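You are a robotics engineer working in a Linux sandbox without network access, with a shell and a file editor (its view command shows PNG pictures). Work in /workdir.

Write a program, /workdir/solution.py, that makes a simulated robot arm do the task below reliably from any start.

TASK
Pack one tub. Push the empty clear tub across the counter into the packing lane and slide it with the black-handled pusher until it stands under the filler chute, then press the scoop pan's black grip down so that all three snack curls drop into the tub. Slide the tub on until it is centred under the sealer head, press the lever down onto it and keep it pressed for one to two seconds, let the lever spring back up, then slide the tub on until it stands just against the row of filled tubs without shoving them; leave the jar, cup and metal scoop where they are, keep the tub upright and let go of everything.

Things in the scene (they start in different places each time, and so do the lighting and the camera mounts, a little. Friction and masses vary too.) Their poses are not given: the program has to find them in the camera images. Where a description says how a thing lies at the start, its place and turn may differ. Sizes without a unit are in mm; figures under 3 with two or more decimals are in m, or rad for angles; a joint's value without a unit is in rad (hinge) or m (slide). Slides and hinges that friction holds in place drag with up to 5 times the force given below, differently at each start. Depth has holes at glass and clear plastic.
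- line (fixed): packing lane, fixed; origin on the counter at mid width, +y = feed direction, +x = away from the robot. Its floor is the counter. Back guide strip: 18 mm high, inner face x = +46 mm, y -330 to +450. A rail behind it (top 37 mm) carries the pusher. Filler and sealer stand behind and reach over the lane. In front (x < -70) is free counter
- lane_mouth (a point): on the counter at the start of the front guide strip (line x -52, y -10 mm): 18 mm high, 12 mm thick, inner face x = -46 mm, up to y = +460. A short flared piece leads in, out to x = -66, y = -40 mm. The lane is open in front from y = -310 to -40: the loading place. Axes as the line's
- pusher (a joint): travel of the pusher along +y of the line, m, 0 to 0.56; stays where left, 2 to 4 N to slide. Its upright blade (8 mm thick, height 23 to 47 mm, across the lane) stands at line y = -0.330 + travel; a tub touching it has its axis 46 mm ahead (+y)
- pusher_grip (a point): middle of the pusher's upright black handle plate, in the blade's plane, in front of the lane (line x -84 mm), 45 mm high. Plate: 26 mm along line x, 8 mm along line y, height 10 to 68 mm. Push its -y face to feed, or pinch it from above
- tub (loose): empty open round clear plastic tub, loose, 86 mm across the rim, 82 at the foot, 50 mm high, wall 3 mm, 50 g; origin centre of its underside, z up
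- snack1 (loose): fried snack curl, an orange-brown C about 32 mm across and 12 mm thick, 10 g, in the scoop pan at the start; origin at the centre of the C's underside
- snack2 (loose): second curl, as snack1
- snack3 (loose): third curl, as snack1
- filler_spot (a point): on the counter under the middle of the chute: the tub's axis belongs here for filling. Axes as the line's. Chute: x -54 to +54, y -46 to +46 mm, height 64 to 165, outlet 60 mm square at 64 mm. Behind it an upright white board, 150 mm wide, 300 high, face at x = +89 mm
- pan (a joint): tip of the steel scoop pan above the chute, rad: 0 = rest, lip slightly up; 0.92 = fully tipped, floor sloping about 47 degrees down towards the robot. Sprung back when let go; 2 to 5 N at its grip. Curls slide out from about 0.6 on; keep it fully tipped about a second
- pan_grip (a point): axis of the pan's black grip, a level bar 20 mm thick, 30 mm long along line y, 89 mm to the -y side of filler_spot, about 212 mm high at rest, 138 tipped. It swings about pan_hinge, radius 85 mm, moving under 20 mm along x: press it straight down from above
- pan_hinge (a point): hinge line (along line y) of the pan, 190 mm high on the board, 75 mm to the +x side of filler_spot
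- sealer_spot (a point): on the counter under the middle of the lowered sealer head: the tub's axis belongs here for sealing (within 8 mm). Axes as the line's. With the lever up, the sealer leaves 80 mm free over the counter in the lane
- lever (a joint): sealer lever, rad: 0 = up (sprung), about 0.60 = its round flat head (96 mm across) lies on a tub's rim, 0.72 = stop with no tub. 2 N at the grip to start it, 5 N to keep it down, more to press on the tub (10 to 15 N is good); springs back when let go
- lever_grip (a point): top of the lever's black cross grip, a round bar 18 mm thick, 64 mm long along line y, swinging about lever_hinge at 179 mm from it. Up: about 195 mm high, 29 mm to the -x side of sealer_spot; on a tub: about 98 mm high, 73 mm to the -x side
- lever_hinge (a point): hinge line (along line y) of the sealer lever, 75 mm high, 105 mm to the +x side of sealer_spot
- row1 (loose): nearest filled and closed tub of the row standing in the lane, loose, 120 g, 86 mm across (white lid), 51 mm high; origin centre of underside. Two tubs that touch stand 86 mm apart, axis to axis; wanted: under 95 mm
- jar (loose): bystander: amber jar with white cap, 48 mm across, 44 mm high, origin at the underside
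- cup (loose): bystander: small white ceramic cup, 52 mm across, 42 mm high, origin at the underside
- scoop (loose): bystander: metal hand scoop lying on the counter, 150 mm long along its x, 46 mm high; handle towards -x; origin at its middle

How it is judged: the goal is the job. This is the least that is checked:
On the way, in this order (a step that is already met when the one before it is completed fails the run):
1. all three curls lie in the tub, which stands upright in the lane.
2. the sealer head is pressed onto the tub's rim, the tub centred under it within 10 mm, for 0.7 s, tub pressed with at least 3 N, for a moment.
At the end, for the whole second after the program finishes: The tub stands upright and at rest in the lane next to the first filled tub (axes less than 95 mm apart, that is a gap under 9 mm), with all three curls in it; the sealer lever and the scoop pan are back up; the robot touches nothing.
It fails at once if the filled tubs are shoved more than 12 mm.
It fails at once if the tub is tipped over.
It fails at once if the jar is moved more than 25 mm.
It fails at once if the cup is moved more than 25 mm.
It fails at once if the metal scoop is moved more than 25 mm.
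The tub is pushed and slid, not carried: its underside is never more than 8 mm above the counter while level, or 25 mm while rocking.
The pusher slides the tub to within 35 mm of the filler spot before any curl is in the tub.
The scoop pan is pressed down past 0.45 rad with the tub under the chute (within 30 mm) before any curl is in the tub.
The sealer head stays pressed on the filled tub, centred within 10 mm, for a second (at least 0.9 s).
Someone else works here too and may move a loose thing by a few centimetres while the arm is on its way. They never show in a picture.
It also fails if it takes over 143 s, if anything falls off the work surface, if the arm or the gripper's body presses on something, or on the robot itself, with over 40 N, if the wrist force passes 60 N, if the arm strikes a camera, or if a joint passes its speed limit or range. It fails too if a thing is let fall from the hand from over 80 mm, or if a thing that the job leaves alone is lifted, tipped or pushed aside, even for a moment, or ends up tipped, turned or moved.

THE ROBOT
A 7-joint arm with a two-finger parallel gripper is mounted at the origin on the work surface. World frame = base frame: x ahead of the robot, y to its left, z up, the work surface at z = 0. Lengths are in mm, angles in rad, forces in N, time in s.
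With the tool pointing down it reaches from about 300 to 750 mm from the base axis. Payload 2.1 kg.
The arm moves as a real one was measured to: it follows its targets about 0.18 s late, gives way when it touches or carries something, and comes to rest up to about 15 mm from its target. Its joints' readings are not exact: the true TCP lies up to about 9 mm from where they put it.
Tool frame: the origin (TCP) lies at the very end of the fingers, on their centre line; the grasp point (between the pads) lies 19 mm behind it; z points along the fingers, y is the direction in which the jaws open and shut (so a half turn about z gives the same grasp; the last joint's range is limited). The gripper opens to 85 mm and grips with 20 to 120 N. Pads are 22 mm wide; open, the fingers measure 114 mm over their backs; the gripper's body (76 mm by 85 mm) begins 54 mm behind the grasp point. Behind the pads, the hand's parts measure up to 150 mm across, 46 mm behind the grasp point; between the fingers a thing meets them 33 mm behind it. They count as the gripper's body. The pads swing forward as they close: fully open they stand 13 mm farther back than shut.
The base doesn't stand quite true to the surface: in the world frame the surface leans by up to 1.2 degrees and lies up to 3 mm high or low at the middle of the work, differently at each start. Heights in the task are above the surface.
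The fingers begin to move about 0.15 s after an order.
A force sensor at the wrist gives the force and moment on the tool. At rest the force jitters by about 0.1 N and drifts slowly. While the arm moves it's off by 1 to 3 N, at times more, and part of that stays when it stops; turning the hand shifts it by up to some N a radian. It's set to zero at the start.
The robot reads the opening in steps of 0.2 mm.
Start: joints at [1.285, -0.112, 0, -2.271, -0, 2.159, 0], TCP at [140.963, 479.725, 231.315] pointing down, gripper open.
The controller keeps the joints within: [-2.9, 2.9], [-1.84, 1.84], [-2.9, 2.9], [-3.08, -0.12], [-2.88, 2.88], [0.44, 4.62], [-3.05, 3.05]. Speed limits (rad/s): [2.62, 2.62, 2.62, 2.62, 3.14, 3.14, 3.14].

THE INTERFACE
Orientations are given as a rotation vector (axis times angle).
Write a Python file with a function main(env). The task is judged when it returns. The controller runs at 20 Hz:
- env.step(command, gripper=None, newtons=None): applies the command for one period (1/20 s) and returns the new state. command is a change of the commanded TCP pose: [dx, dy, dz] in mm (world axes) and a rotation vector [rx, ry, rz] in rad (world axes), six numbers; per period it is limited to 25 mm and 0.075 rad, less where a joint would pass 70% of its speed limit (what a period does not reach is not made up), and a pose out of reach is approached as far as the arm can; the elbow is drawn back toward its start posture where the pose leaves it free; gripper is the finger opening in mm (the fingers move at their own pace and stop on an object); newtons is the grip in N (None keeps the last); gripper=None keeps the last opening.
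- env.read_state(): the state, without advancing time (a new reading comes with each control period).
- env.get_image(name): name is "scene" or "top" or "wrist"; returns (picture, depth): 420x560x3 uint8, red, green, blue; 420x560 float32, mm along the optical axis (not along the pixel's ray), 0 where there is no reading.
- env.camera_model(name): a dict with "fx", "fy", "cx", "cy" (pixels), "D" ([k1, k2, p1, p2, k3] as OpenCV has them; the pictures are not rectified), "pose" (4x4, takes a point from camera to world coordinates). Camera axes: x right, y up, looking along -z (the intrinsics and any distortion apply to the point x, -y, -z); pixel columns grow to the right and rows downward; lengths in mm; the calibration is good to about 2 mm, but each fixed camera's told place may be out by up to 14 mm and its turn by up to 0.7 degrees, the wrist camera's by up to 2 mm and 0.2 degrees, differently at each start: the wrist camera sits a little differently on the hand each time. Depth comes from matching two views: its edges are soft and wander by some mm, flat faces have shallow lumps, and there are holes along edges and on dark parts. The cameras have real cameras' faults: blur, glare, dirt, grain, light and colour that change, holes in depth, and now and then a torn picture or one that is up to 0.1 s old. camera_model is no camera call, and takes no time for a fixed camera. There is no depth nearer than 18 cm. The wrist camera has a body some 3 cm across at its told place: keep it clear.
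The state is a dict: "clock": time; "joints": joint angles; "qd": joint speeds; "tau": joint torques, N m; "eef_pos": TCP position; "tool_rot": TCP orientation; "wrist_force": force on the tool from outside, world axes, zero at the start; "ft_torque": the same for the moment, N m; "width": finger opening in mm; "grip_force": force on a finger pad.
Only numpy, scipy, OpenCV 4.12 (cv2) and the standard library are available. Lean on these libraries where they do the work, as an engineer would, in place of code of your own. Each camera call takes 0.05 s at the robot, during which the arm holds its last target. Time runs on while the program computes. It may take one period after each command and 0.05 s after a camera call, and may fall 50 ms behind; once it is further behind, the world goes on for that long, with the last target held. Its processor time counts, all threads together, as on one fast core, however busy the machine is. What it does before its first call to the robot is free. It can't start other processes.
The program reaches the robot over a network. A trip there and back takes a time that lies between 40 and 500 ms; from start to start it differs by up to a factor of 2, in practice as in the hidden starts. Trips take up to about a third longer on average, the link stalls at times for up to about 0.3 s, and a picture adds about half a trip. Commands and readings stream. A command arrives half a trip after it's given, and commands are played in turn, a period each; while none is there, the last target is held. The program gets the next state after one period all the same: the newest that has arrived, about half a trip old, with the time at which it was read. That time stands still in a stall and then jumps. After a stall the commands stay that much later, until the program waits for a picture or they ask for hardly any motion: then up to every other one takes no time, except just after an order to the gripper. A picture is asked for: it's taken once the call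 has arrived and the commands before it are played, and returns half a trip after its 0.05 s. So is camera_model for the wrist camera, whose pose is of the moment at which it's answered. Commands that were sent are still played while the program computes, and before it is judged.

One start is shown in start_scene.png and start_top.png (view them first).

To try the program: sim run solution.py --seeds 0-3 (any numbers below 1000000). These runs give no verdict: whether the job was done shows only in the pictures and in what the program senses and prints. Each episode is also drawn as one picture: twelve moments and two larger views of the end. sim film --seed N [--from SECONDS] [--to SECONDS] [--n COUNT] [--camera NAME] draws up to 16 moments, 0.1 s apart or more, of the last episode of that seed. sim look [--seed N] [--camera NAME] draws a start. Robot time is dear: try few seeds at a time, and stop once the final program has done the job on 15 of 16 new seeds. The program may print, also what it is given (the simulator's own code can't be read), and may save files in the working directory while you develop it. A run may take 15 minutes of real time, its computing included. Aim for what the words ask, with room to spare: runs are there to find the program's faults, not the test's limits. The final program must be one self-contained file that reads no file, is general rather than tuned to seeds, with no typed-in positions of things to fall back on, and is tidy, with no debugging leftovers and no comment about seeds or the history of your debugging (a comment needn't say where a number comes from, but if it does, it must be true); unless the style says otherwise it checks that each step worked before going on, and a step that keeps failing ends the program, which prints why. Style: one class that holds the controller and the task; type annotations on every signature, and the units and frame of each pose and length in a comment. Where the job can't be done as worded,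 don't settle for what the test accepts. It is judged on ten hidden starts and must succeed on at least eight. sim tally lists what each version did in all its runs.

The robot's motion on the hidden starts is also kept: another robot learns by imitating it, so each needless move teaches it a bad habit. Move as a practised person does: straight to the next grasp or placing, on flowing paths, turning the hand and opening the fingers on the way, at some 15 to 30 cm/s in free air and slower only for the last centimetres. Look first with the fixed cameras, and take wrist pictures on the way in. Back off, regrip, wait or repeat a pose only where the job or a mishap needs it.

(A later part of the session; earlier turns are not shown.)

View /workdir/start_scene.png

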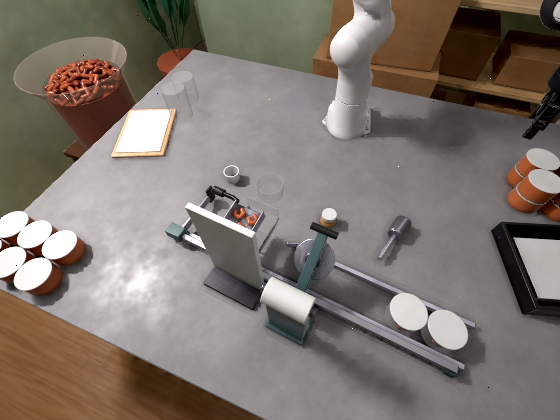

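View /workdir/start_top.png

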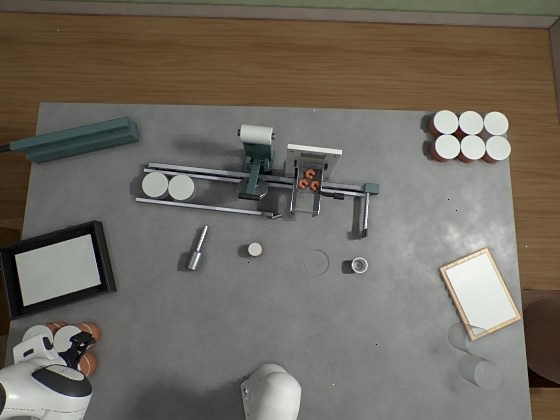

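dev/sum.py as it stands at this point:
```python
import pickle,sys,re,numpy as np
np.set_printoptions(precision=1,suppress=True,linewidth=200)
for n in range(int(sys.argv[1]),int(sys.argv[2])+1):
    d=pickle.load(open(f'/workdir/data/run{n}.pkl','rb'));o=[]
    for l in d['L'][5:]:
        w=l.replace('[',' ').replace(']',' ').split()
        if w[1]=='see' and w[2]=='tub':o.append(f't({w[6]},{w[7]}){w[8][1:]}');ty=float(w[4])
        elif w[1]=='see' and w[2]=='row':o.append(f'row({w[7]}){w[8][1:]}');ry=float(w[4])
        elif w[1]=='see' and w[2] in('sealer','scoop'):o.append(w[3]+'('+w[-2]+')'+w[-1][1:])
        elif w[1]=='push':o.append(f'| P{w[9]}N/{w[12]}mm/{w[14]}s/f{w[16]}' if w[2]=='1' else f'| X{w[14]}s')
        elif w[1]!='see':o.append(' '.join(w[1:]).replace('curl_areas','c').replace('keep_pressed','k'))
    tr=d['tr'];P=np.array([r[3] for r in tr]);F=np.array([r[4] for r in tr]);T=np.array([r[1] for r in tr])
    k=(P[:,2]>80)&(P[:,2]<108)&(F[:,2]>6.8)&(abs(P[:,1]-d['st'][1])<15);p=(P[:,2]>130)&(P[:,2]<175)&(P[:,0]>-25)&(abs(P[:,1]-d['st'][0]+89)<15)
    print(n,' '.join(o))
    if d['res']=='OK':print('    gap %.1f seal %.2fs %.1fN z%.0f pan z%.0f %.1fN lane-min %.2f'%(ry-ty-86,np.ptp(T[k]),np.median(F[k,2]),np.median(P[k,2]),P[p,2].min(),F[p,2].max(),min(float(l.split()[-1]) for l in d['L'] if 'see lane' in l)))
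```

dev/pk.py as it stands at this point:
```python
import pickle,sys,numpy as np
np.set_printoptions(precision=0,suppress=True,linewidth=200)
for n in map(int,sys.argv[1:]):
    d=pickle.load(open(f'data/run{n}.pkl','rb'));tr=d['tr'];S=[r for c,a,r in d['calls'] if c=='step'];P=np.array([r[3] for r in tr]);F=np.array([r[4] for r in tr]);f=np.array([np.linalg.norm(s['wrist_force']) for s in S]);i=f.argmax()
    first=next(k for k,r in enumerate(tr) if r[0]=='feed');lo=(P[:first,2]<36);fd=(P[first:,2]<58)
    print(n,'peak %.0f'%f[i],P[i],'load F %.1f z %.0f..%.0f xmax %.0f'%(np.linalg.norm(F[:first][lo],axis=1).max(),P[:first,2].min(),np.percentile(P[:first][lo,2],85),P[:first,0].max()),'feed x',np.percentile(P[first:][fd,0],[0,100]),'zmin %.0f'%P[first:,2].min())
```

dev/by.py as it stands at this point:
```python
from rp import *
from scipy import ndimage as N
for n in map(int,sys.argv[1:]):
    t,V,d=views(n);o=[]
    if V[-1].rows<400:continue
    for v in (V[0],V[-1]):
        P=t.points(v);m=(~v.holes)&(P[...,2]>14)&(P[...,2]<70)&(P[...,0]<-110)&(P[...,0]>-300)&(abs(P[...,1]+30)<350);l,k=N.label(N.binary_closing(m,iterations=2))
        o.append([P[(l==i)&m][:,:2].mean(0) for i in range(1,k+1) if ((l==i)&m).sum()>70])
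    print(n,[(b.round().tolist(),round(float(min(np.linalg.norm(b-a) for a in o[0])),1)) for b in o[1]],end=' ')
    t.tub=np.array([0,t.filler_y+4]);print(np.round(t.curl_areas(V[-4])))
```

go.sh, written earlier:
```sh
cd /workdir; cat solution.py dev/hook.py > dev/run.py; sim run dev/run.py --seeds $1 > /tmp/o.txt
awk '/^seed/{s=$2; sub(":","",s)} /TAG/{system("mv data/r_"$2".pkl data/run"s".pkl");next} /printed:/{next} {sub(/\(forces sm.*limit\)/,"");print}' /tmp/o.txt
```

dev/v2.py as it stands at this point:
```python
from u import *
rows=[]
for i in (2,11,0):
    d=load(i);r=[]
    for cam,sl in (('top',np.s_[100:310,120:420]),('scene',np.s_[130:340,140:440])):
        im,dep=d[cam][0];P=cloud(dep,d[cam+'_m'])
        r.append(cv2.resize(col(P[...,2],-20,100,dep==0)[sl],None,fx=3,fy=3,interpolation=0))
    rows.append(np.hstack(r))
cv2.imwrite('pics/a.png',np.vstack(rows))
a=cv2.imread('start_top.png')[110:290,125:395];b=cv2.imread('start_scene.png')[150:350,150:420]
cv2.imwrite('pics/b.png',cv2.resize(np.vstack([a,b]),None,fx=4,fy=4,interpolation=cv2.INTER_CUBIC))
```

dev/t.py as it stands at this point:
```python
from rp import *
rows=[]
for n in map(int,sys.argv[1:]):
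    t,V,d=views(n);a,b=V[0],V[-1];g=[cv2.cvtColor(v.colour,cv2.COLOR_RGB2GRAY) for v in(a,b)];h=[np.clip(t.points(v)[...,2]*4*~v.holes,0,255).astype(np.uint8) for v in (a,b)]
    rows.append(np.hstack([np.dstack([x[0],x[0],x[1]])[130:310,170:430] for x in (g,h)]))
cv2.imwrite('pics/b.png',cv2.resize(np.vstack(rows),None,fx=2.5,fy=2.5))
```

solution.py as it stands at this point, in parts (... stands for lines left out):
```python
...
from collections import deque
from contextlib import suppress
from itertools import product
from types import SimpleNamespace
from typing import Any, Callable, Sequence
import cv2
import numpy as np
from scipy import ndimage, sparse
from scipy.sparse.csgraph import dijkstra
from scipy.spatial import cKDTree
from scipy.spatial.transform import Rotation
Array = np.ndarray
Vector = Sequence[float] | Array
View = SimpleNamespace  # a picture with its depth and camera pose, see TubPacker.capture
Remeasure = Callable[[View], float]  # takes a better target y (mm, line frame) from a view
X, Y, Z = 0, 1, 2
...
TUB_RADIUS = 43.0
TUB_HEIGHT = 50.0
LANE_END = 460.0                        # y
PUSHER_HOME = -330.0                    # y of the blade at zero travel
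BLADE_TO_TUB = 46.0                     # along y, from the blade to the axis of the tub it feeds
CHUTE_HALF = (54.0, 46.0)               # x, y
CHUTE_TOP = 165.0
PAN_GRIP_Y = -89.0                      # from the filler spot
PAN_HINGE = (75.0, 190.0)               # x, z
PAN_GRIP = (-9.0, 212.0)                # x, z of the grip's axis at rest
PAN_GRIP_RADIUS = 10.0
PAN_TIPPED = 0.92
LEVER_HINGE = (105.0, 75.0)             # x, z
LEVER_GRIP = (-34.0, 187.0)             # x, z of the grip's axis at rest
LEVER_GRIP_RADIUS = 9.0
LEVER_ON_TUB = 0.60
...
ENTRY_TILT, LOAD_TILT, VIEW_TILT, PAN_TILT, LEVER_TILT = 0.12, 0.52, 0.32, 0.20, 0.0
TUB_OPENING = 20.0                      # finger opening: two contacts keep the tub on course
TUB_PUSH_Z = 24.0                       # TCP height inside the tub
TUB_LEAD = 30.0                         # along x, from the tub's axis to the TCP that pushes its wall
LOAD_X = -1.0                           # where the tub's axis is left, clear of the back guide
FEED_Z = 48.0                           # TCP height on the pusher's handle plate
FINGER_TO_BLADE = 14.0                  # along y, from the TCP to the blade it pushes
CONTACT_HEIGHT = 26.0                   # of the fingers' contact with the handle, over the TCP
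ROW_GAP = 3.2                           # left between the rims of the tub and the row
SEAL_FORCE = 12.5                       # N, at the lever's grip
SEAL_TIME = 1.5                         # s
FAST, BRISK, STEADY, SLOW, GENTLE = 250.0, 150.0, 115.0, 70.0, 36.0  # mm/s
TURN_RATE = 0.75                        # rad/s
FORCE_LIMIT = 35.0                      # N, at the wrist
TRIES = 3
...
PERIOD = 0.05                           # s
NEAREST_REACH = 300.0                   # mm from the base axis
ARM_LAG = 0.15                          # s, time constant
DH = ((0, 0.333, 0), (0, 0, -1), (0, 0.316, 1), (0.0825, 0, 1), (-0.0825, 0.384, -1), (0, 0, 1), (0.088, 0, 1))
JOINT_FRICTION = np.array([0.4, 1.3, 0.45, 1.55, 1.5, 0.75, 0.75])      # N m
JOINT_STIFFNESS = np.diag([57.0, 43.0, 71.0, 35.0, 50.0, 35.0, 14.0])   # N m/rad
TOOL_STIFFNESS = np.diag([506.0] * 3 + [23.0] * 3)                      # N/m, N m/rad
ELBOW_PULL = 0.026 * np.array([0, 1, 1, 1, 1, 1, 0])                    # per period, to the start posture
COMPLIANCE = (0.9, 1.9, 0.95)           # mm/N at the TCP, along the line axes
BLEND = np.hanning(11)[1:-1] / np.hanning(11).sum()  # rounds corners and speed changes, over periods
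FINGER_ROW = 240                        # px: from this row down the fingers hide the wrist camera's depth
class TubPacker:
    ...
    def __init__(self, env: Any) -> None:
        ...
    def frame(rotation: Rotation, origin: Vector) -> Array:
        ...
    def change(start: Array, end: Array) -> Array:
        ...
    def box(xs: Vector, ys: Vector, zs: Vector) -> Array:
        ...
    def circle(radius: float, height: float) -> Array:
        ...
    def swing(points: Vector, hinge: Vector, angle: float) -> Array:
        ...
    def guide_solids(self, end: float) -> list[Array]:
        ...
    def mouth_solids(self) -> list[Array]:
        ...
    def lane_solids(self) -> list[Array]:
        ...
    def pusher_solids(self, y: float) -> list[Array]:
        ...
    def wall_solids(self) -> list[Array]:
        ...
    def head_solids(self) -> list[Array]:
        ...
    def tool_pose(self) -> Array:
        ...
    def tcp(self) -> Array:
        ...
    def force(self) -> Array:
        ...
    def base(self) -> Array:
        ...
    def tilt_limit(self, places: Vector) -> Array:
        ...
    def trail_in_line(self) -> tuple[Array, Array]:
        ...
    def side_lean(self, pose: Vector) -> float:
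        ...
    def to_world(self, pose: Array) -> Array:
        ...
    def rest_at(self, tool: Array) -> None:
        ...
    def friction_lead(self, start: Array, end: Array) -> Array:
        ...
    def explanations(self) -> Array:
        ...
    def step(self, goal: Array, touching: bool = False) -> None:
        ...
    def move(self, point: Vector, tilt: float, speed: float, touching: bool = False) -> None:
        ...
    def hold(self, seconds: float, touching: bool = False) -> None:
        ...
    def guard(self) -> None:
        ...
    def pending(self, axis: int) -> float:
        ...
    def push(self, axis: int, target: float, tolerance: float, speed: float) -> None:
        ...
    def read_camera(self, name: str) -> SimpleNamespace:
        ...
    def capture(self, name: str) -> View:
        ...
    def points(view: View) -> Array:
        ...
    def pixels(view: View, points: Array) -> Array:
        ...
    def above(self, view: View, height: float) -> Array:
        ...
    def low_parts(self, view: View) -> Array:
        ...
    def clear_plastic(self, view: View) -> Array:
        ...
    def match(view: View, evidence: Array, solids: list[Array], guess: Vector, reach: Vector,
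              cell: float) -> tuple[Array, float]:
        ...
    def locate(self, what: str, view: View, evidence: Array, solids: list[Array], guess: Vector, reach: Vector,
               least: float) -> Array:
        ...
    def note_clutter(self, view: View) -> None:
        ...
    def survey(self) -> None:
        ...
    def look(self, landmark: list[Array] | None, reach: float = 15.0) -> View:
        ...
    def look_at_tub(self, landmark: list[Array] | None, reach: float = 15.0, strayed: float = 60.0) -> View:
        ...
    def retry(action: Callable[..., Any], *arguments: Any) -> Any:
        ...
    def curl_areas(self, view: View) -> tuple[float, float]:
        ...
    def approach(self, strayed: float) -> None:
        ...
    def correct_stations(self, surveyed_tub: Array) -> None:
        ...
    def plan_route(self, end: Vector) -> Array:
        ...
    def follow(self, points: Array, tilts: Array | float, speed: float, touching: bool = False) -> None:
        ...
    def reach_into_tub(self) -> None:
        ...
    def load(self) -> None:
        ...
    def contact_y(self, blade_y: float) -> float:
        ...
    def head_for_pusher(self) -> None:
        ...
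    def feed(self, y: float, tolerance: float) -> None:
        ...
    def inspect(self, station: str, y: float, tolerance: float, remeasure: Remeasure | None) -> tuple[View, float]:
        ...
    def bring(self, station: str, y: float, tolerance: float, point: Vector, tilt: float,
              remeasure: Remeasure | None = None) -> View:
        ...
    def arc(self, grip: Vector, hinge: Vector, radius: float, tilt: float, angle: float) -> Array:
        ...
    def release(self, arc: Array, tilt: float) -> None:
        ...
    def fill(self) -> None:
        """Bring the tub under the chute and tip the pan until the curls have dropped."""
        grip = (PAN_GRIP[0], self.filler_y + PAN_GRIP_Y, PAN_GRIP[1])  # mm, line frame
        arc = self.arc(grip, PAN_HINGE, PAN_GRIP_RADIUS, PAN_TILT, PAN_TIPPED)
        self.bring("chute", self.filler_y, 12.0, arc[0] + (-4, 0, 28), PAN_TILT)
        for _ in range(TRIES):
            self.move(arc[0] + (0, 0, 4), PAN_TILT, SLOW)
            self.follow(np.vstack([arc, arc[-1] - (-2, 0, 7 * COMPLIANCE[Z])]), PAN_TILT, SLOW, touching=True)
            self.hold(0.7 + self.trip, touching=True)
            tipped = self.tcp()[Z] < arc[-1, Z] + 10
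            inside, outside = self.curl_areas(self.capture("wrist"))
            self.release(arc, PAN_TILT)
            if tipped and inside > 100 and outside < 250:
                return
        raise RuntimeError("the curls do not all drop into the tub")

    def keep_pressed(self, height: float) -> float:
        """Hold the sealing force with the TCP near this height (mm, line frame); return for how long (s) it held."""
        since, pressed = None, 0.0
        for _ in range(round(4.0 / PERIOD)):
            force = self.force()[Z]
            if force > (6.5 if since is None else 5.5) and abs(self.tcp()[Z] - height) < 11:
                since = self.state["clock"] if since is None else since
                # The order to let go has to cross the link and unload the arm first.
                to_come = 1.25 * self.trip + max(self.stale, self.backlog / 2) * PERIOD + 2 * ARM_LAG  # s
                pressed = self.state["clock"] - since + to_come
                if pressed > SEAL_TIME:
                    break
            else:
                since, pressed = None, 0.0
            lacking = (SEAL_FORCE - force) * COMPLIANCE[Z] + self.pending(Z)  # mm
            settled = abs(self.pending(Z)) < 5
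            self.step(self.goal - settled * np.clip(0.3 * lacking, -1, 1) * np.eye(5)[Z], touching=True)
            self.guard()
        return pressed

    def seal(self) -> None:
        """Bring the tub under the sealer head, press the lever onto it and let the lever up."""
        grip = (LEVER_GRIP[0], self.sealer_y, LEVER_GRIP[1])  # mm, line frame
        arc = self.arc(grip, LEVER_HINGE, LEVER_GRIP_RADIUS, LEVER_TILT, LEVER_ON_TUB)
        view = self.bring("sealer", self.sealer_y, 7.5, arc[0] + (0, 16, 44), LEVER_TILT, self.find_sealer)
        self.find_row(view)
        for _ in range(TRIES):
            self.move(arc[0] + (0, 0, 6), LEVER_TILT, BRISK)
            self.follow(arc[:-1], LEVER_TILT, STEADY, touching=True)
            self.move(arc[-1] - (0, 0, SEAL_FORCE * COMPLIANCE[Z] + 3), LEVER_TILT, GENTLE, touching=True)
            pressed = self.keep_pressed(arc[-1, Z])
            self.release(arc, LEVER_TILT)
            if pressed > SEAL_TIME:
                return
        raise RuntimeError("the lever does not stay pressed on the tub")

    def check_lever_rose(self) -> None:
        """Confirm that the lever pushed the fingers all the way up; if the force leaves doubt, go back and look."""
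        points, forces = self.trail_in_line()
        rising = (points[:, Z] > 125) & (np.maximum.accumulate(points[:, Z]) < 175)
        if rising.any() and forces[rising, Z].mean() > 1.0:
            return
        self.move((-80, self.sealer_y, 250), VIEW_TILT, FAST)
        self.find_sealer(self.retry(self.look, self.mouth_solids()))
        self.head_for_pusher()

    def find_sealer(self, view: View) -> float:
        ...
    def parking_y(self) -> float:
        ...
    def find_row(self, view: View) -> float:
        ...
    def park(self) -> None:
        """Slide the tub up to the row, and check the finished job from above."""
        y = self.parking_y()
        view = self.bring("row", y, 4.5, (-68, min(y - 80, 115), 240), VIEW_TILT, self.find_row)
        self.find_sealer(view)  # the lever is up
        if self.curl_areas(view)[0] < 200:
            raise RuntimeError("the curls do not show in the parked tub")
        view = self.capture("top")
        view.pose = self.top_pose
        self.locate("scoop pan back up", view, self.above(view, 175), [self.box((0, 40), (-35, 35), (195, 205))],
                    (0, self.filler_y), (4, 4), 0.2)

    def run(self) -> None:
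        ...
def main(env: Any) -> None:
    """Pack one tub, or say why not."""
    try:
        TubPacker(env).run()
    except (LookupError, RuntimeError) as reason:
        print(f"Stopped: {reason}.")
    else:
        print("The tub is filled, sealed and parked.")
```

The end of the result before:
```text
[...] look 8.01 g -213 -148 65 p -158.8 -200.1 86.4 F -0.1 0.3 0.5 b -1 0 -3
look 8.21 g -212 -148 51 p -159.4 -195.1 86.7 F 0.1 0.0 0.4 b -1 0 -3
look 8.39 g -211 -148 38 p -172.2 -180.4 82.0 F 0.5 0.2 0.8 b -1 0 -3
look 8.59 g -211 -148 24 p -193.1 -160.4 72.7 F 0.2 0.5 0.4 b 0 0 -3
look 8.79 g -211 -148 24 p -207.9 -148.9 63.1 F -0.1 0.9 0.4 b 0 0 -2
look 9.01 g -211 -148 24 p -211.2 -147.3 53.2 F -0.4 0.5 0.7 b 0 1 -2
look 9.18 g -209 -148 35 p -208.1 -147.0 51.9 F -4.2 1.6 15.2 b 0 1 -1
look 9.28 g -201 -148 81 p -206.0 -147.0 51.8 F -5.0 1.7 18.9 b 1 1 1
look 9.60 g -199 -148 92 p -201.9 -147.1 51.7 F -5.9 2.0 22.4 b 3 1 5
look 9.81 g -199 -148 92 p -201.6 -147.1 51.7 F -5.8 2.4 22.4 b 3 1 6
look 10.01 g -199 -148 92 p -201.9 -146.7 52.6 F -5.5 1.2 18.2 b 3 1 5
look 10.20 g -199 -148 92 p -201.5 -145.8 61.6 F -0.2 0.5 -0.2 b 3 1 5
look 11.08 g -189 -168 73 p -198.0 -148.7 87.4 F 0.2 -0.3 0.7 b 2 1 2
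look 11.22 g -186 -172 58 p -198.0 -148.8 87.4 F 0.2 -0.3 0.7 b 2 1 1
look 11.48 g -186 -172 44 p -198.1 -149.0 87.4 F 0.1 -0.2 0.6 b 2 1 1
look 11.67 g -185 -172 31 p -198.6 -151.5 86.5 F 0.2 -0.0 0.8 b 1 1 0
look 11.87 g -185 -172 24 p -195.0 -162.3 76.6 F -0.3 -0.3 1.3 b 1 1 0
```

```bash
cd /workdir; (cat dev/ed.py; cat <<'E'
rep("self.retry(self.look, self.mouth_solids())","self.retry(self.look, None)")
rep('''            if tipped and inside > 100 and outside < 250:
''','''            if tipped and inside > 100 and outside < 250:
                print(f"Filled, {np.linalg.norm(self.tub - (0, self.filler_y)):.1f} mm off the chute's middle.")
''')
rep('''            if pressed > SEAL_TIME:
                return
''','''            if pressed > SEAL_TIME:
                print(f"Sealed for {pressed:.1f} s, {np.linalg.norm(self.tub - (0, self.sealer_y)):.1f} mm off centre.")
                return
''')
rep('''                    (0, self.filler_y), (4, 4), 0.2)
''','''                    (0, self.filler_y), (4, 4), 0.2)
        print(f"Parked {self.row_y - self.tub[Y] - 2 * TUB_RADIUS:.1f} mm from the row; lever and pan are up.")
''')
rep('''    else:
        print("The tub is filled, sealed and parked.")
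''','')
open('solution.py','w').write(s)
E
) | python3 -; awk 'length>120{print FNR": "length}' solution.py; bash dev/go.sh 20-24 | grep -v drawn; python3 dev/sum.py 20 24; python3 dev/pk.py 20 21 22 23 24; python3 dev/by.py 20 21 22 23 24
```

```text
seed 20: ran (52.24 s, 0.45 s of it while the program computed)
  peaks : {'wrist_N': 14.1, 'joint_speed': 0.43}
    Filled, 4.6 mm off the chute's middle.
    Sealed for 1.5 s, 5.5 mm off centre.
    Parked 1.4 mm from the row; lever and pan are up.
    OK T 50.1 trip 0.36
seed 21: ran (50.93 s, 0.23 s of it while the program computed)
  peaks : {'wrist_N': 16.57, 'joint_speed': 0.44}
    Filled, 5.3 mm off the chute's middle.
    Sealed for 1.6 s, 4.4 mm off centre.
    Parked 1.3 mm from the row; lever and pan are up.
    OK T 49.0 trip 0.32
seed 22: ran (52.98 s, 0.3 s of it while the program computed)
  peaks : {'wrist_N': 15.05, 'joint_speed': 0.37}
    Filled, 1.8 mm off the chute's middle.
    Sealed for 1.5 s, 3.3 mm off centre.
    Parked 3.6 mm from the row; lever and pan are up.
    OK T 50.9 trip 0.42
seed 23: ran (51.7 s, 0.24 s of it while the program computed)
  peaks : {'wrist_N': 13.56, 'joint_speed': 0.44}
    Filled, 4.5 mm off the chute's middle.
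    Sealed for 1.5 s, 0.8 mm off centre.
    Parked 1.2 mm from the row; lever and pan are up.
    OK T 49.7 trip 0.32
seed 24: ran (52.25 s, 0.28 s of it while the program computed)
  peaks : {'wrist_N': 15.04, 'joint_speed': 0.41}
    Filled, 2.0 mm off the chute's middle.
    Sealed for 1.5 s, 3.8 mm off centre.
    Parked 1.9 mm from the row; lever and pan are up.
    OK T 50.2 trip 0.32
5 run
20 t(0.2,1.2).79 t(0.8,6.8).63 | X2.45s t(0.8,-7.5).55 | P-6.8N/20.9mm/3.6s/f14.0 t(4.5,1.9).25 c 937.5 0. | P-7.N/20.5mm/3.95s/f11.2 t(0.5,-2.8).28 head(-1.).42 row(0.8).60 k 1.51 | P-6.8N/18.2mm/3.9s/f10.1 t(0.9,2.8).51 row(1.).89 head(-0.5).46 c 1350.4 0. pan(-2.7).52
    gap 1.4 seal 1.55s 11.4N z95 pan z145 11.0N lane-min 0.61
21 t(-1.,-0.8).79 t(-1.7,2.3).66 | X2.45s t(1.8,-3.2).54 | P-9.8N/26.9mm/3.75s/f14.0 t(3.9,2.4).24 c 942.8 0. | P-9.5N/27.8mm/3.65s/f12.0 t(-0.5,1.2).29 head(0.5).44 row(0.).68 k 1.55 | P-9.8N/25.8mm/3.75s/f11.5 t(0.2,2.1).54 row(0.2).90 head(1.2).45 c 1303.8 0. pan(0.6).49
    gap 1.4 seal 1.59s 11.1N z96 pan z145 9.9N lane-min 0.57
22 t(0.2,-2.2).89 t(3.3,1.2).65 | X2.7s t(-2.1,-2.7).46 | P-8.3N/22.7mm/4.0s/f14.0 t(3.7,1.6).25 c 750.7 0. | P-7.4N/20.9mm/3.8s/f14.1 t(1.2,-2.8).29 head(1.5).43 row(0.).57 k 1.55 | P-8.1N/21.3mm/4.05s/f11.4 t(0.2,0.1).51 row(0.5).89 head(1.).48 c 1445.5 0. pan(1.9).47
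    gap 3.6 seal 1.38s 11.9N z96 pan z146 8.6N lane-min 0.56
23 t(-0.8,-0.8).80 t(0.,4.).64 | X2.75s t(0.2,-5.8).53 | P-7.8N/22.5mm/3.65s/f14.0 t(-3.,2.5).29 c 1401.2 0. | P-7.4N/22.2mm/3.7s/f12.0 t(4.5,-0.2).28 head(-1.).44 row(-1.2).80 k 1.54 | P-7.9N/20.9mm/3.95s/f12.5 t(0.4,1.5).51 row(-0.5).89 head(-0.8).47 c 1635.2 0. pan(0.7).48
    gap 1.2 seal 1.77s 10.8N z95 pan z144 9.5N lane-min 0.55
24 t(-2.7,1.1).76 t(2.2,0.3).64 | X2.3s t(-1.7,-3.3).53 | P-9.3N/26.1mm/3.6s/f14.0 t(1.1,-1.2).27 c 858.6 0. | P-9.4N/26.6mm/4.25s/f10.1 t(4.3,-2.7).28 head(-1.8).42 row(-1.2).54 k 1.53 | P-9.1N/27.5mm/4.85s/f9.1 t(0.9,2.5).51 row(1.2).78 head(-1.2).45 c 1812.9 0. pan(-2.3).45
    gap 2.0 seal 1.55s 12.6N z97 pan z147 10.3N lane-min 0.55
20 peak 14 [  -1. -200.  145.] load F 1.7 z 22..25 xmax 28 feed x [-86. -78.] zmin 44
21 peak 18 [ -84. -116.   44.] load F 1.7 z 22..25 xmax 28 feed x [-87. -78.] zmin 42
22 peak 15 [-77.  62.  96.] load F 3.0 z 23..26 xmax 29 feed x [-90. -81.] zmin 42
23 peak 18 [ -84. -124.   44.] load F 2.1 z 22..25 xmax 29 feed x [-86. -78.] zmin 43
24 peak 18 [  -0. -183.  147.] load F 1.3 z 22..25 xmax 28 feed x [-89. -80.] zmin 44
20 [([-190.0, -316.0], 1.1), ([-197.0, -178.0], 2.0)] [924.   0.]
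21 [([-202.0, -177.0], 1.8), ([-194.0, -312.0], 0.6)] [928.   0.]
22 [([-178.0, 33.0], 2.2), ([-199.0, -180.0], 1.4)] [748.   0.]
23 [([-205.0, -171.0], 2.5), ([-186.0, -316.0], 1.2)] [1419.    0.]
24 [([-172.0, 38.0], 3.4), ([-202.0, -174.0], 0.3)] [862.   0.]
```

```bash
cd /workdir; sed -i 's/ROW_GAP = 3.2 /ROW_GAP = 4.0 /; s/"row", y, 4.5/"row", y, 3.6/' solution.py; md5sum solution.py; sim run solution.py --seeds 100-107 | sed 's/(forces sm.*limit)//' | grep -v printed:
```

```text
cc01ccec00fcccb8313d5dceee3423db  solution.py
seed 100: ran (49.61 s, 0.27 s of it while the program computed)
  peaks : {'wrist_N': 13.59, 'joint_speed': 0.41}
    Filled, 6.0 mm off the chute's middle.
    Sealed for 1.5 s, 6.1 mm off centre.
    Parked 4.3 mm from the row; lever and pan are up.
seed 101: ran (49.06 s, 0.38 s of it while the program computed)
  peaks : {'wrist_N': 14.66, 'joint_speed': 0.4}
    Filled, 4.8 mm off the chute's middle.
    Sealed for 1.5 s, 3.5 mm off centre.
    Parked 3.7 mm from the row; lever and pan are up.
seed 102: ran (47.95 s, 0.22 s of it while the program computed)
  peaks : {'wrist_N': 17.9, 'joint_speed': 0.34}
    Filled, 1.5 mm off the chute's middle.
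    Sealed for 1.5 s, 3.6 mm off centre.
    Parked 4.9 mm from the row; lever and pan are up.
seed 103: ran (52.46 s, 0.23 s of it while the program computed)
  peaks : {'wrist_N': 16.32, 'joint_speed': 0.34}
    Filled, 2.0 mm off the chute's middle.
    Sealed for 1.5 s, 4.8 mm off centre.
    Parked 5.3 mm from the row; lever and pan are up.
seed 104: ran (50.59 s, 0.23 s of it while the program computed)
  peaks : {'wrist_N': 13.26, 'joint_speed': 0.42}
    Filled, 2.6 mm off the chute's middle.
    Sealed for 1.6 s, 2.9 mm off centre.
    Parked 2.8 mm from the row; lever and pan are up.
seed 105: ran (50.46 s, 0.41 s of it while the program computed)
  peaks : {'wrist_N': 12.94, 'joint_speed': 0.44}
    Filled, 7.2 mm off the chute's middle.
    Sealed for 1.5 s, 3.5 mm off centre.
    Parked 3.0 mm from the row; lever and pan are up.
seed 106: ran (53.78 s, 0.39 s of it while the program computed)
  peaks : {'wrist_N': 15.56, 'joint_speed': 0.4}
    Filled, 2.9 mm off the chute's middle.
    Sealed for 1.5 s, 2.8 mm off centre.
    Parked 4.4 mm from the row; lever and pan are up.
seed 107: ran (52.38 s, 0.25 s of it while the program computed)
  peaks : {'wrist_N': 13.25, 'joint_speed': 0.43}
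    Filled, 2.7 mm off the chute's middle.
    Sealed for 1.5 s, 5.6 mm off centre.
    Parked 4.0 mm from the row; lever and pan are up.
seed 100 drawn, picture: /workdir/pics/film_47_100.png
seed 101 drawn, picture: /workdir/pics/film_47_101.png
seed 102 drawn, picture: /workdir/pics/film_47_102.png
seed 103 drawn, picture: /workdir/pics/film_47_103.png
seed 104 drawn, picture: /workdir/pics/film_47_104.png
seed 105 drawn, picture: /workdir/pics/film_47_105.png
seed 106 drawn, picture: /workdir/pics/film_47_106.png
seed 107 drawn, picture: /workdir/pics/film_47_107.png
8 run
```

```bash
cd /workdir; sim run solution.py --seeds 108-115 | sed 's/(forces sm.*limit)//' | grep -v -e printed: -e drawn; python3 - <<'E'
import cv2,glob,numpy as np
I=[cv2.imread(glob.glob(f'pics/film_*_{n}.png')[0]) for n in range(100,116)]
def sheet(f,name):
    T=[cv2.putText(f(i).copy(),str(100+k),(4,18),0,.6,(0,255,255),2) for k,i in enumerate(I)]
    cv2.imwrite(name,np.vstack([np.hstack(T[i:i+4]) for i in range(0,16,4)]))
sheet(lambda i:cv2.resize(i[720:940,290:600],None,fx=1.4,fy=1.4),'pics/a.png');sheet(lambda i:cv2.resize(i[790:1020,730:1060],None,fx=1.3,fy=1.3),'pics/b.png')
E
```

View /workdir/pics/a.png

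View /workdir/pics/film_47_100.png

```text
seed 108: ran (49.11 s, 0.42 s of it while the program computed)
  peaks : {'wrist_N': 15.74, 'joint_speed': 0.41}
    Filled, 2.9 mm off the chute's middle.
    Sealed for 1.5 s, 5.4 mm off centre.
    Parked 4.6 mm from the row; lever and pan are up.
seed 109: ran (51.79 s, 0.41 s of it while the program computed)
  peaks : {'wrist_N': 14.91, 'joint_speed': 0.42}
    Filled, 3.3 mm off the chute's middle.
    Sealed for 1.5 s, 1.6 mm off centre.
    Parked 2.4 mm from the row; lever and pan are up.
seed 110: ran (52.99 s, 0.45 s of it while the program computed)
  peaks : {'wrist_N': 14.95, 'joint_speed': 0.36}
    Filled, 4.5 mm off the chute's middle.
    Sealed for 1.5 s, 4.9 mm off centre.
    Parked 2.4 mm from the row; lever and pan are up.
seed 111: ran (51.32 s, 0.43 s of it while the program computed)
  peaks : {'wrist_N': 15.77, 'joint_speed': 0.34}
    Filled, 5.2 mm off the chute's middle.
    Sealed for 1.6 s, 3.0 mm off centre.
    Parked 5.9 mm from the row; lever and pan are up.
seed 112: ran (50.79 s, 0.32 s of it while the program computed)
  peaks : {'wrist_N': 14.54, 'joint_speed': 0.42}
    Filled, 4.0 mm off the chute's middle.
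    Sealed for 1.5 s, 5.0 mm off centre.
    Parked 3.8 mm from the row; lever and pan are up.
seed 113: ran (49.5 s, 0.28 s of it while the program computed)
  peaks : {'wrist_N': 14.26, 'joint_speed': 0.4}
    Filled, 3.6 mm off the chute's middle.
    Sealed for 1.5 s, 5.3 mm off centre.
    Parked 3.3 mm from the row; lever and pan are up.
seed 114: ran (51.77 s, 0.33 s of it while the program computed)
  peaks : {'wrist_N': 14.74, 'joint_speed': 0.41}
    Filled, 5.1 mm off the chute's middle.
    Sealed for 1.5 s, 3.2 mm off centre.
    Parked 4.1 mm from the row; lever and pan are up.
seed 115: ran (50.21 s, 0.33 s of it while the program computed)
  peaks : {'wrist_N': 16.56, 'joint_speed': 0.34}
    Filled, 5.5 mm off the chute's middle.
    Sealed for 1.5 s, 4.8 mm off centre.
    Parked 2.6 mm from the row; lever and pan are up.
8 run
```

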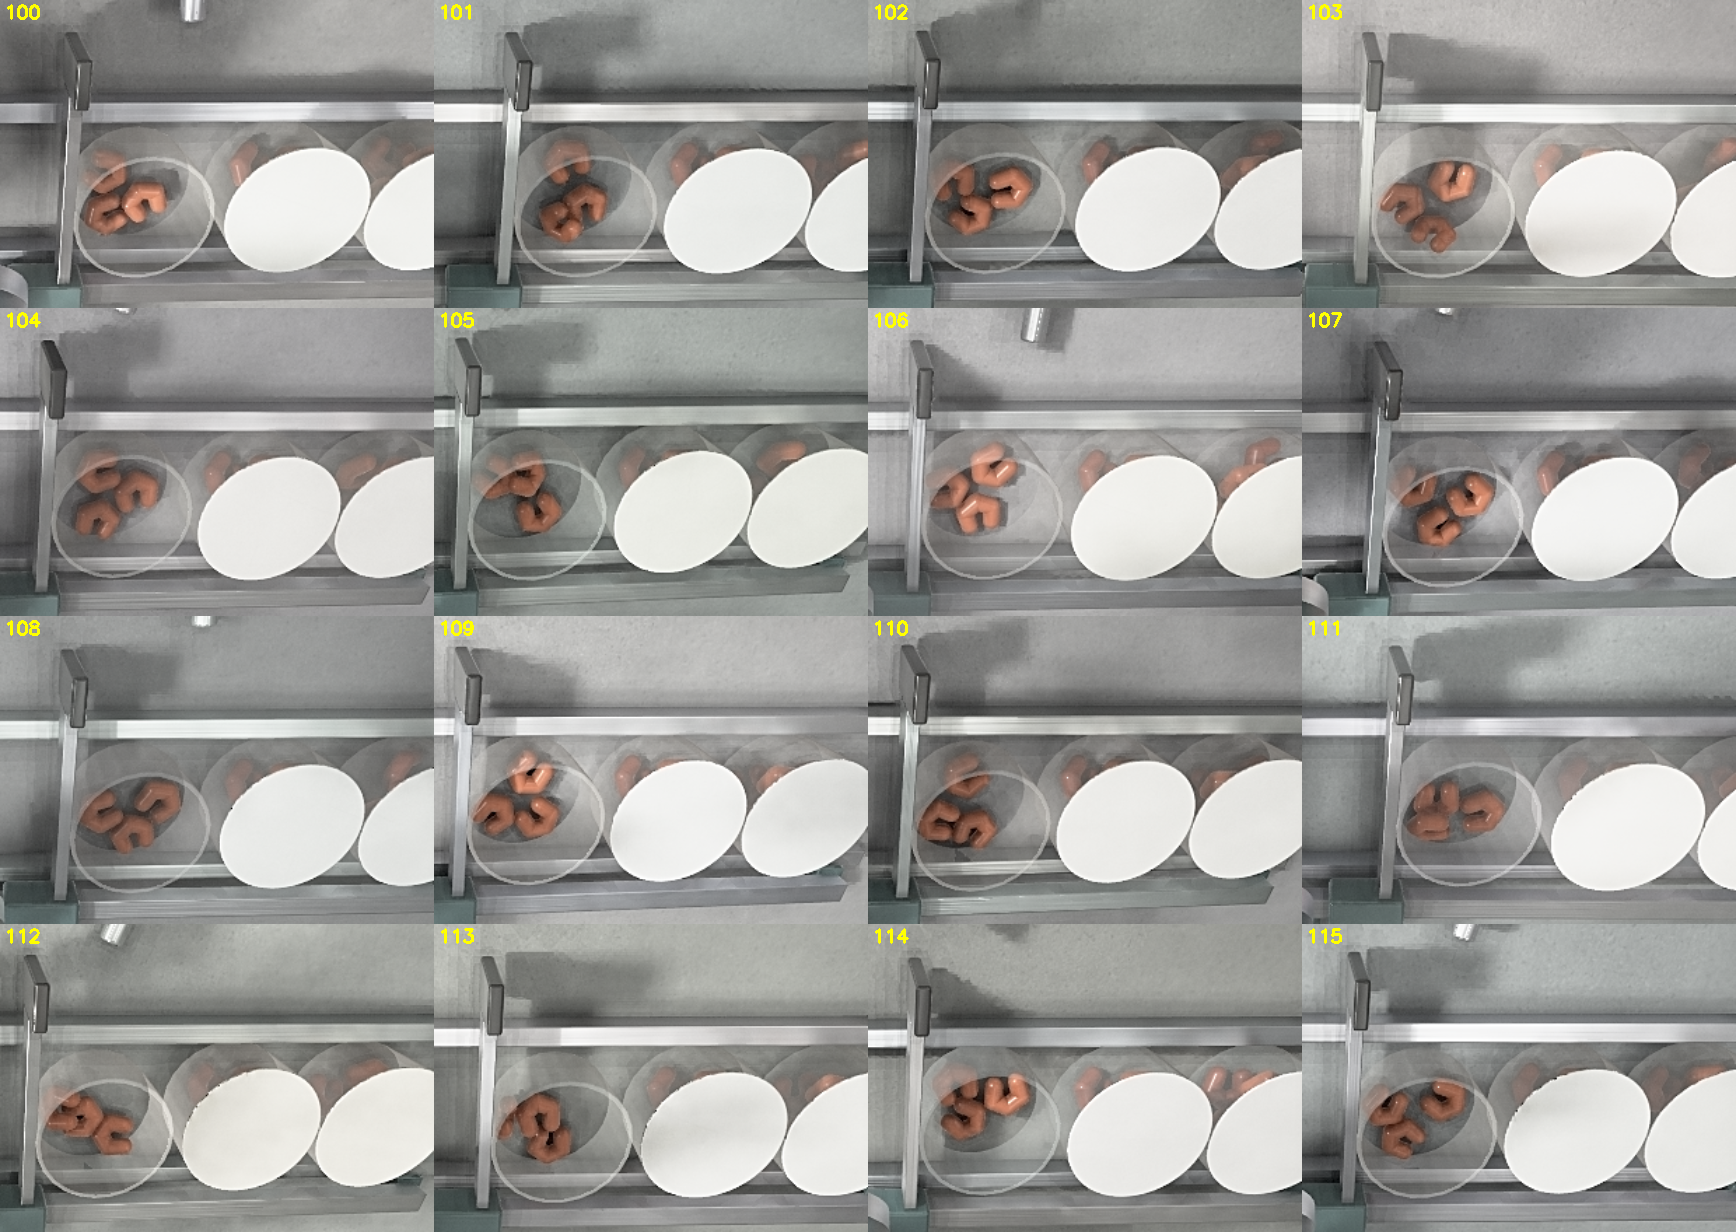

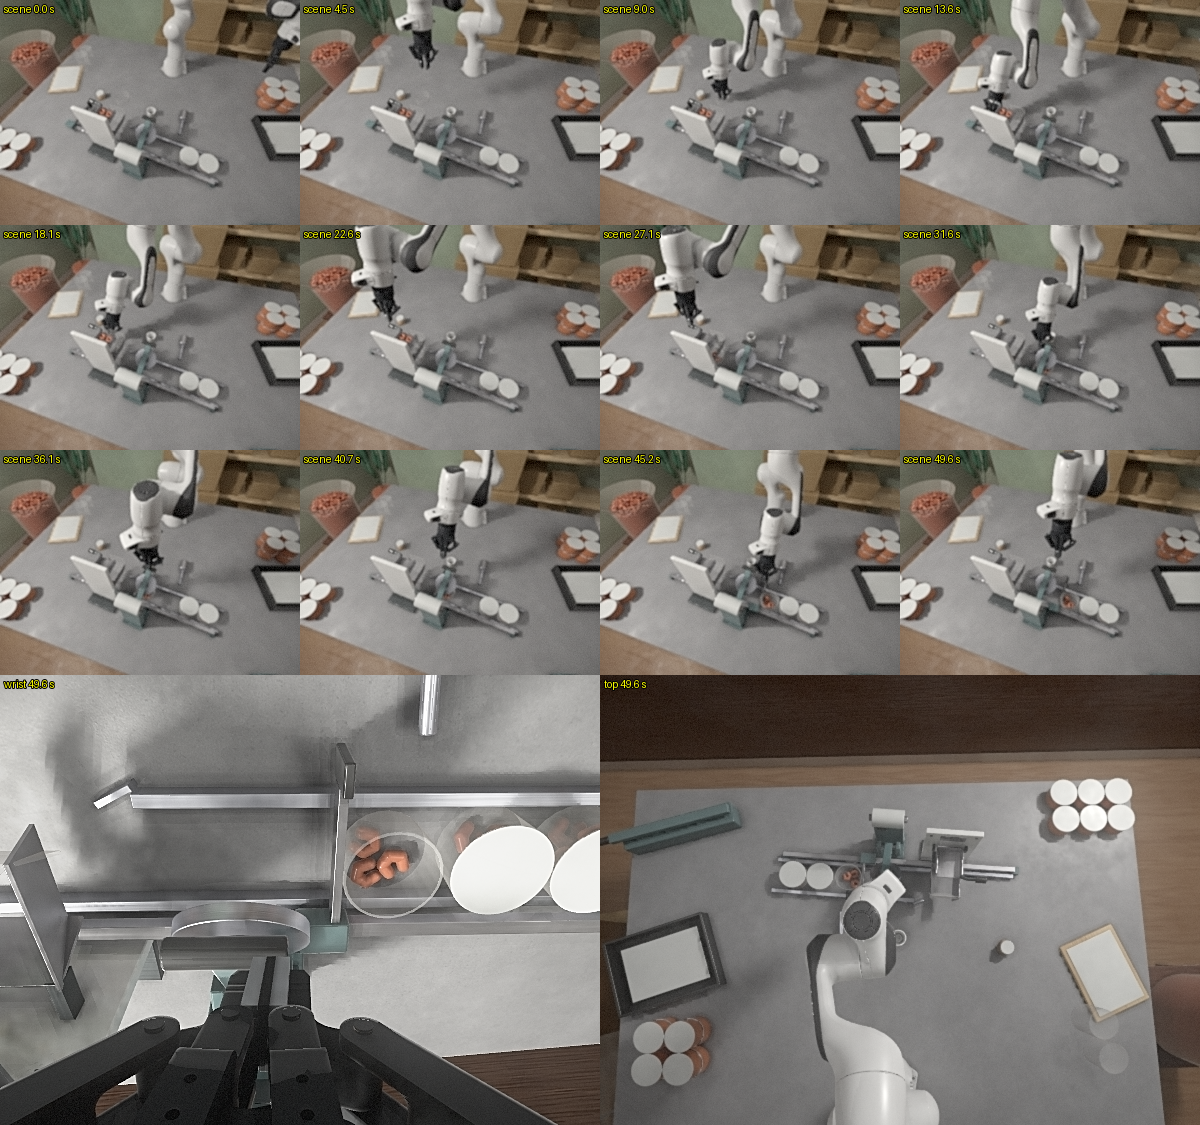

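```bash
cd /workdir; python3 - <<'E'
import cv2,glob,numpy as np
T=[]
for n in range(100,116):
    g=cv2.imread(glob.glob(f'pics/film_*_{n}.png')[0],0);a,b=g[:225,:300],g[450:675,900:]
    T.append(cv2.putText(cv2.resize(np.dstack([a,a,b])[65:200,75:265],None,fx=2.3,fy=2.3,interpolation=2),str(n),(4,18),0,.6,(0,255,255),2))
cv2.imwrite('pics/a.png',np.vstack([np.hstack(T[i:i+4]) for i in range(0,16,4)]))
import ast
t=ast.parse(open('solution.py').read());s=open('solution.py').read()
F=[f for f in ast.walk(t) if isinstance(f,ast.FunctionDef)]
print('unannotated',[f.name for f in F if f.returns is None or any(a.annotation is None and a.arg!='self' for a in f.args.args)],'unused',[f.name for f in F if s.count(f.name)<2],[n.id for n in ast.walk(t) if isinstance(n,ast.Name) and s.count(n.id)<2])
E
md5sum solution.py; sim tally | cut -c1-150 | tail -30
```

View /workdir/pics/a.png

```text
unannotated [] unused ['__init__'] []
cc01ccec00fcccb8313d5dceee3423db  solution.py
version 1, dev/dump.py: 2 runs, on seeds 0-1; peak wrist force 0 N, highest fall 0 mm, largest shift of a thing to be left alone 0 mm
version 2, dev/dump.py: 10 runs, on seeds 2-11; peak wrist force 0 N, highest fall 0 mm, largest shift of a thing to be left alone 0 mm
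version 3, dev/ex.py: 2 runs, on seeds 2-3; peak wrist force 1 N, highest fall 0 mm, largest shift of a thing to be left alone 0 mm
version 4, dev/run.py: 1 runs, on seeds 3; peak wrist force 14 N, highest fall 0 mm, largest shift of a thing to be left alone 0 mm
version 5, dev/run.py: 1 runs, on seeds 3; peak wrist force 2 N, highest fall 0 mm, largest shift of a thing to be left alone 0 mm
version 6, dev/run.py: 1 runs, on seeds 3; peak wrist force 56 N, highest fall 91 mm, largest shift of a thing to be left alone 0 mm
version 7, dev/run.py: 2 runs, on seeds 2-3; peak wrist force 34 N, highest fall 80 mm, largest shift of a thing to be left alone 0 mm
version 8, dev/run.py: 6 runs, on seeds 0-2,4-6; peak wrist force 36 N, highest fall 87 mm, largest shift of a thing to be left alone 0 mm
version 9, dev/run.py: 8 runs, on seeds 0,7-13; peak wrist force 26 N, highest fall 92 mm, largest shift of a thing to be left alone 0 mm
version 10, dev/run.py: 1 runs, on seeds 5; peak wrist force 23 N, highest fall 68 mm, largest shift of a thing to be left alone 0 mm
version 11, dev/run.py: 5 runs, on seeds 20-24; peak wrist force 17 N, highest fall 85 mm, largest shift of a thing to be left alone 0 mm
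version 12, solution.py as it stands: 16 runs, on seeds 100-115; peak wrist force 18 N, highest fall 111 mm, largest shift of a thing to be left alone
```

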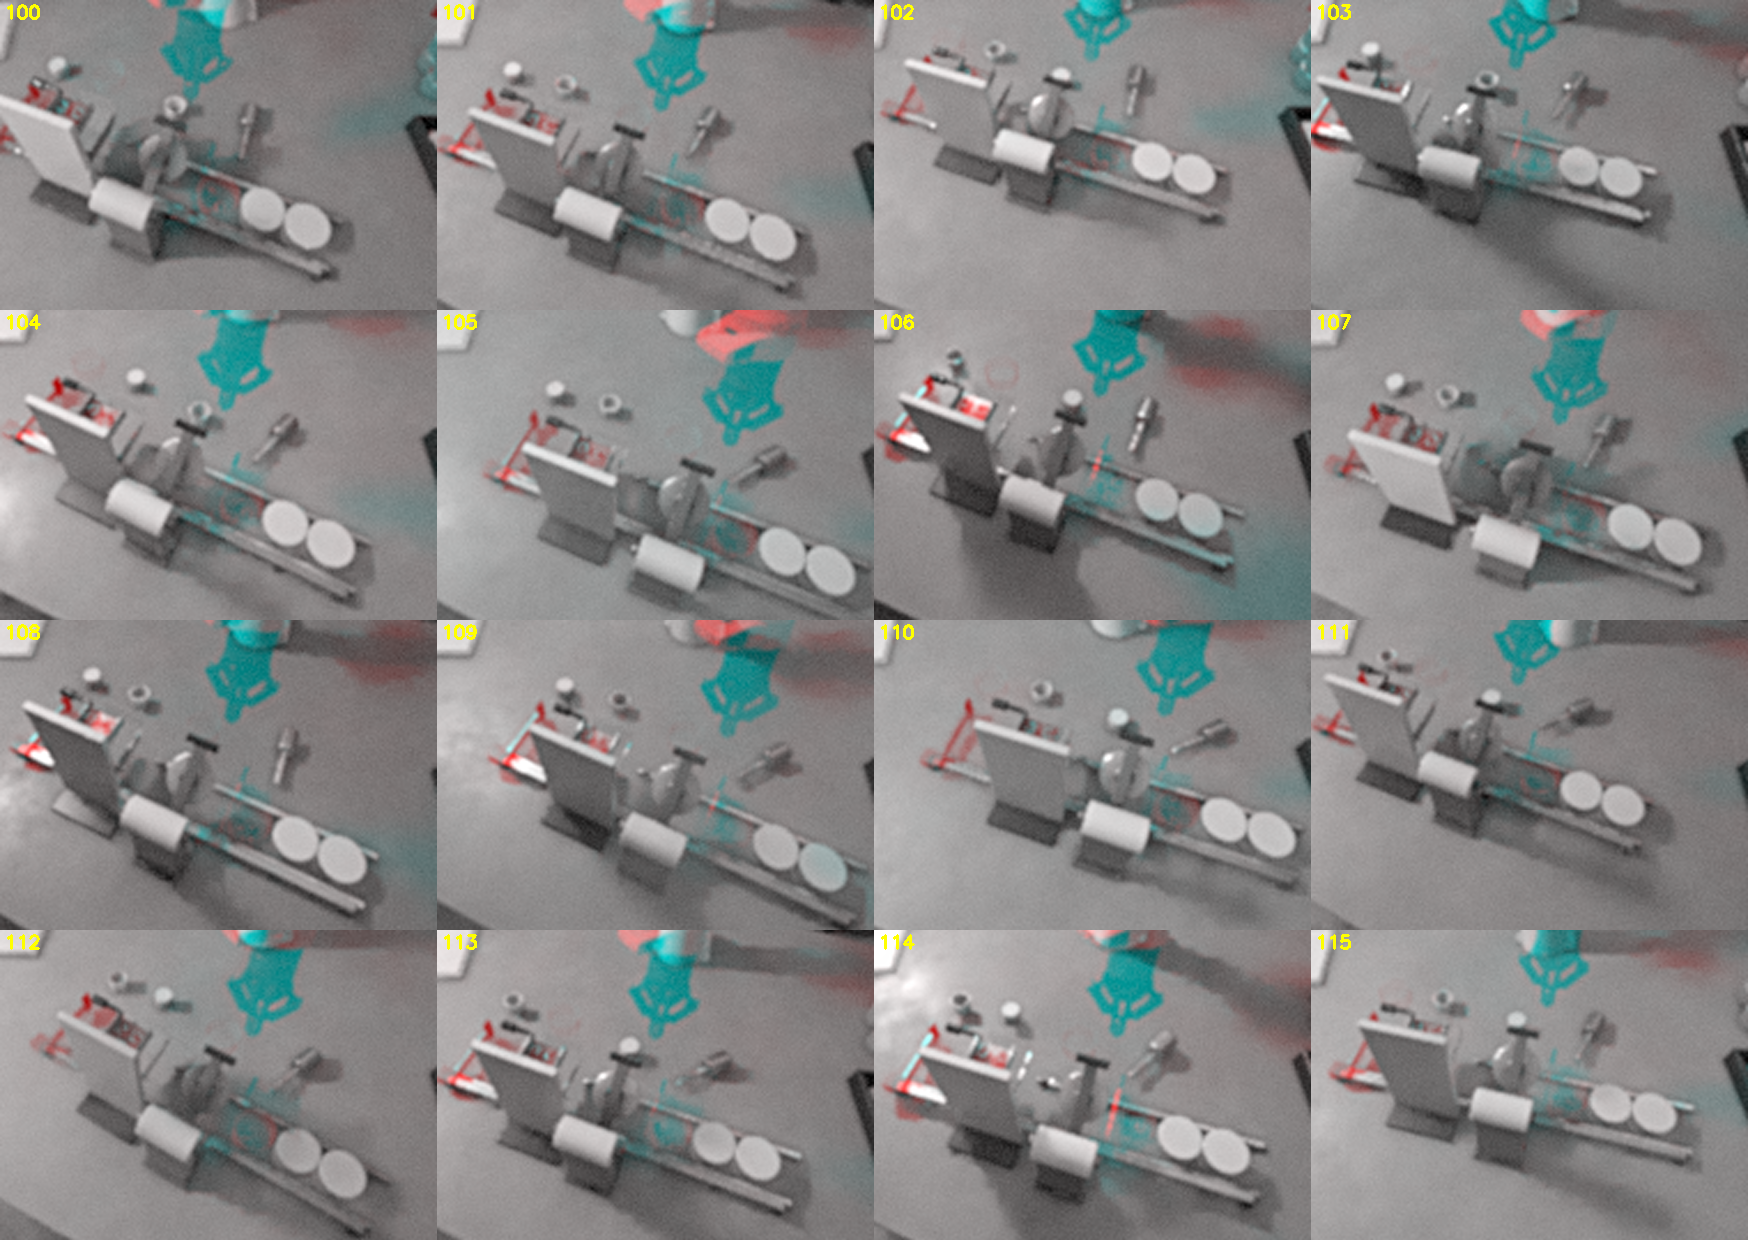

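```bash
cd /workdir; sim tally | tail -1
```

```text
version 12, solution.py as it stands: 16 runs, on seeds 100-115; peak wrist force 18 N, highest fall 111 mm, largest shift of a thing to be left alone 0 mm
```

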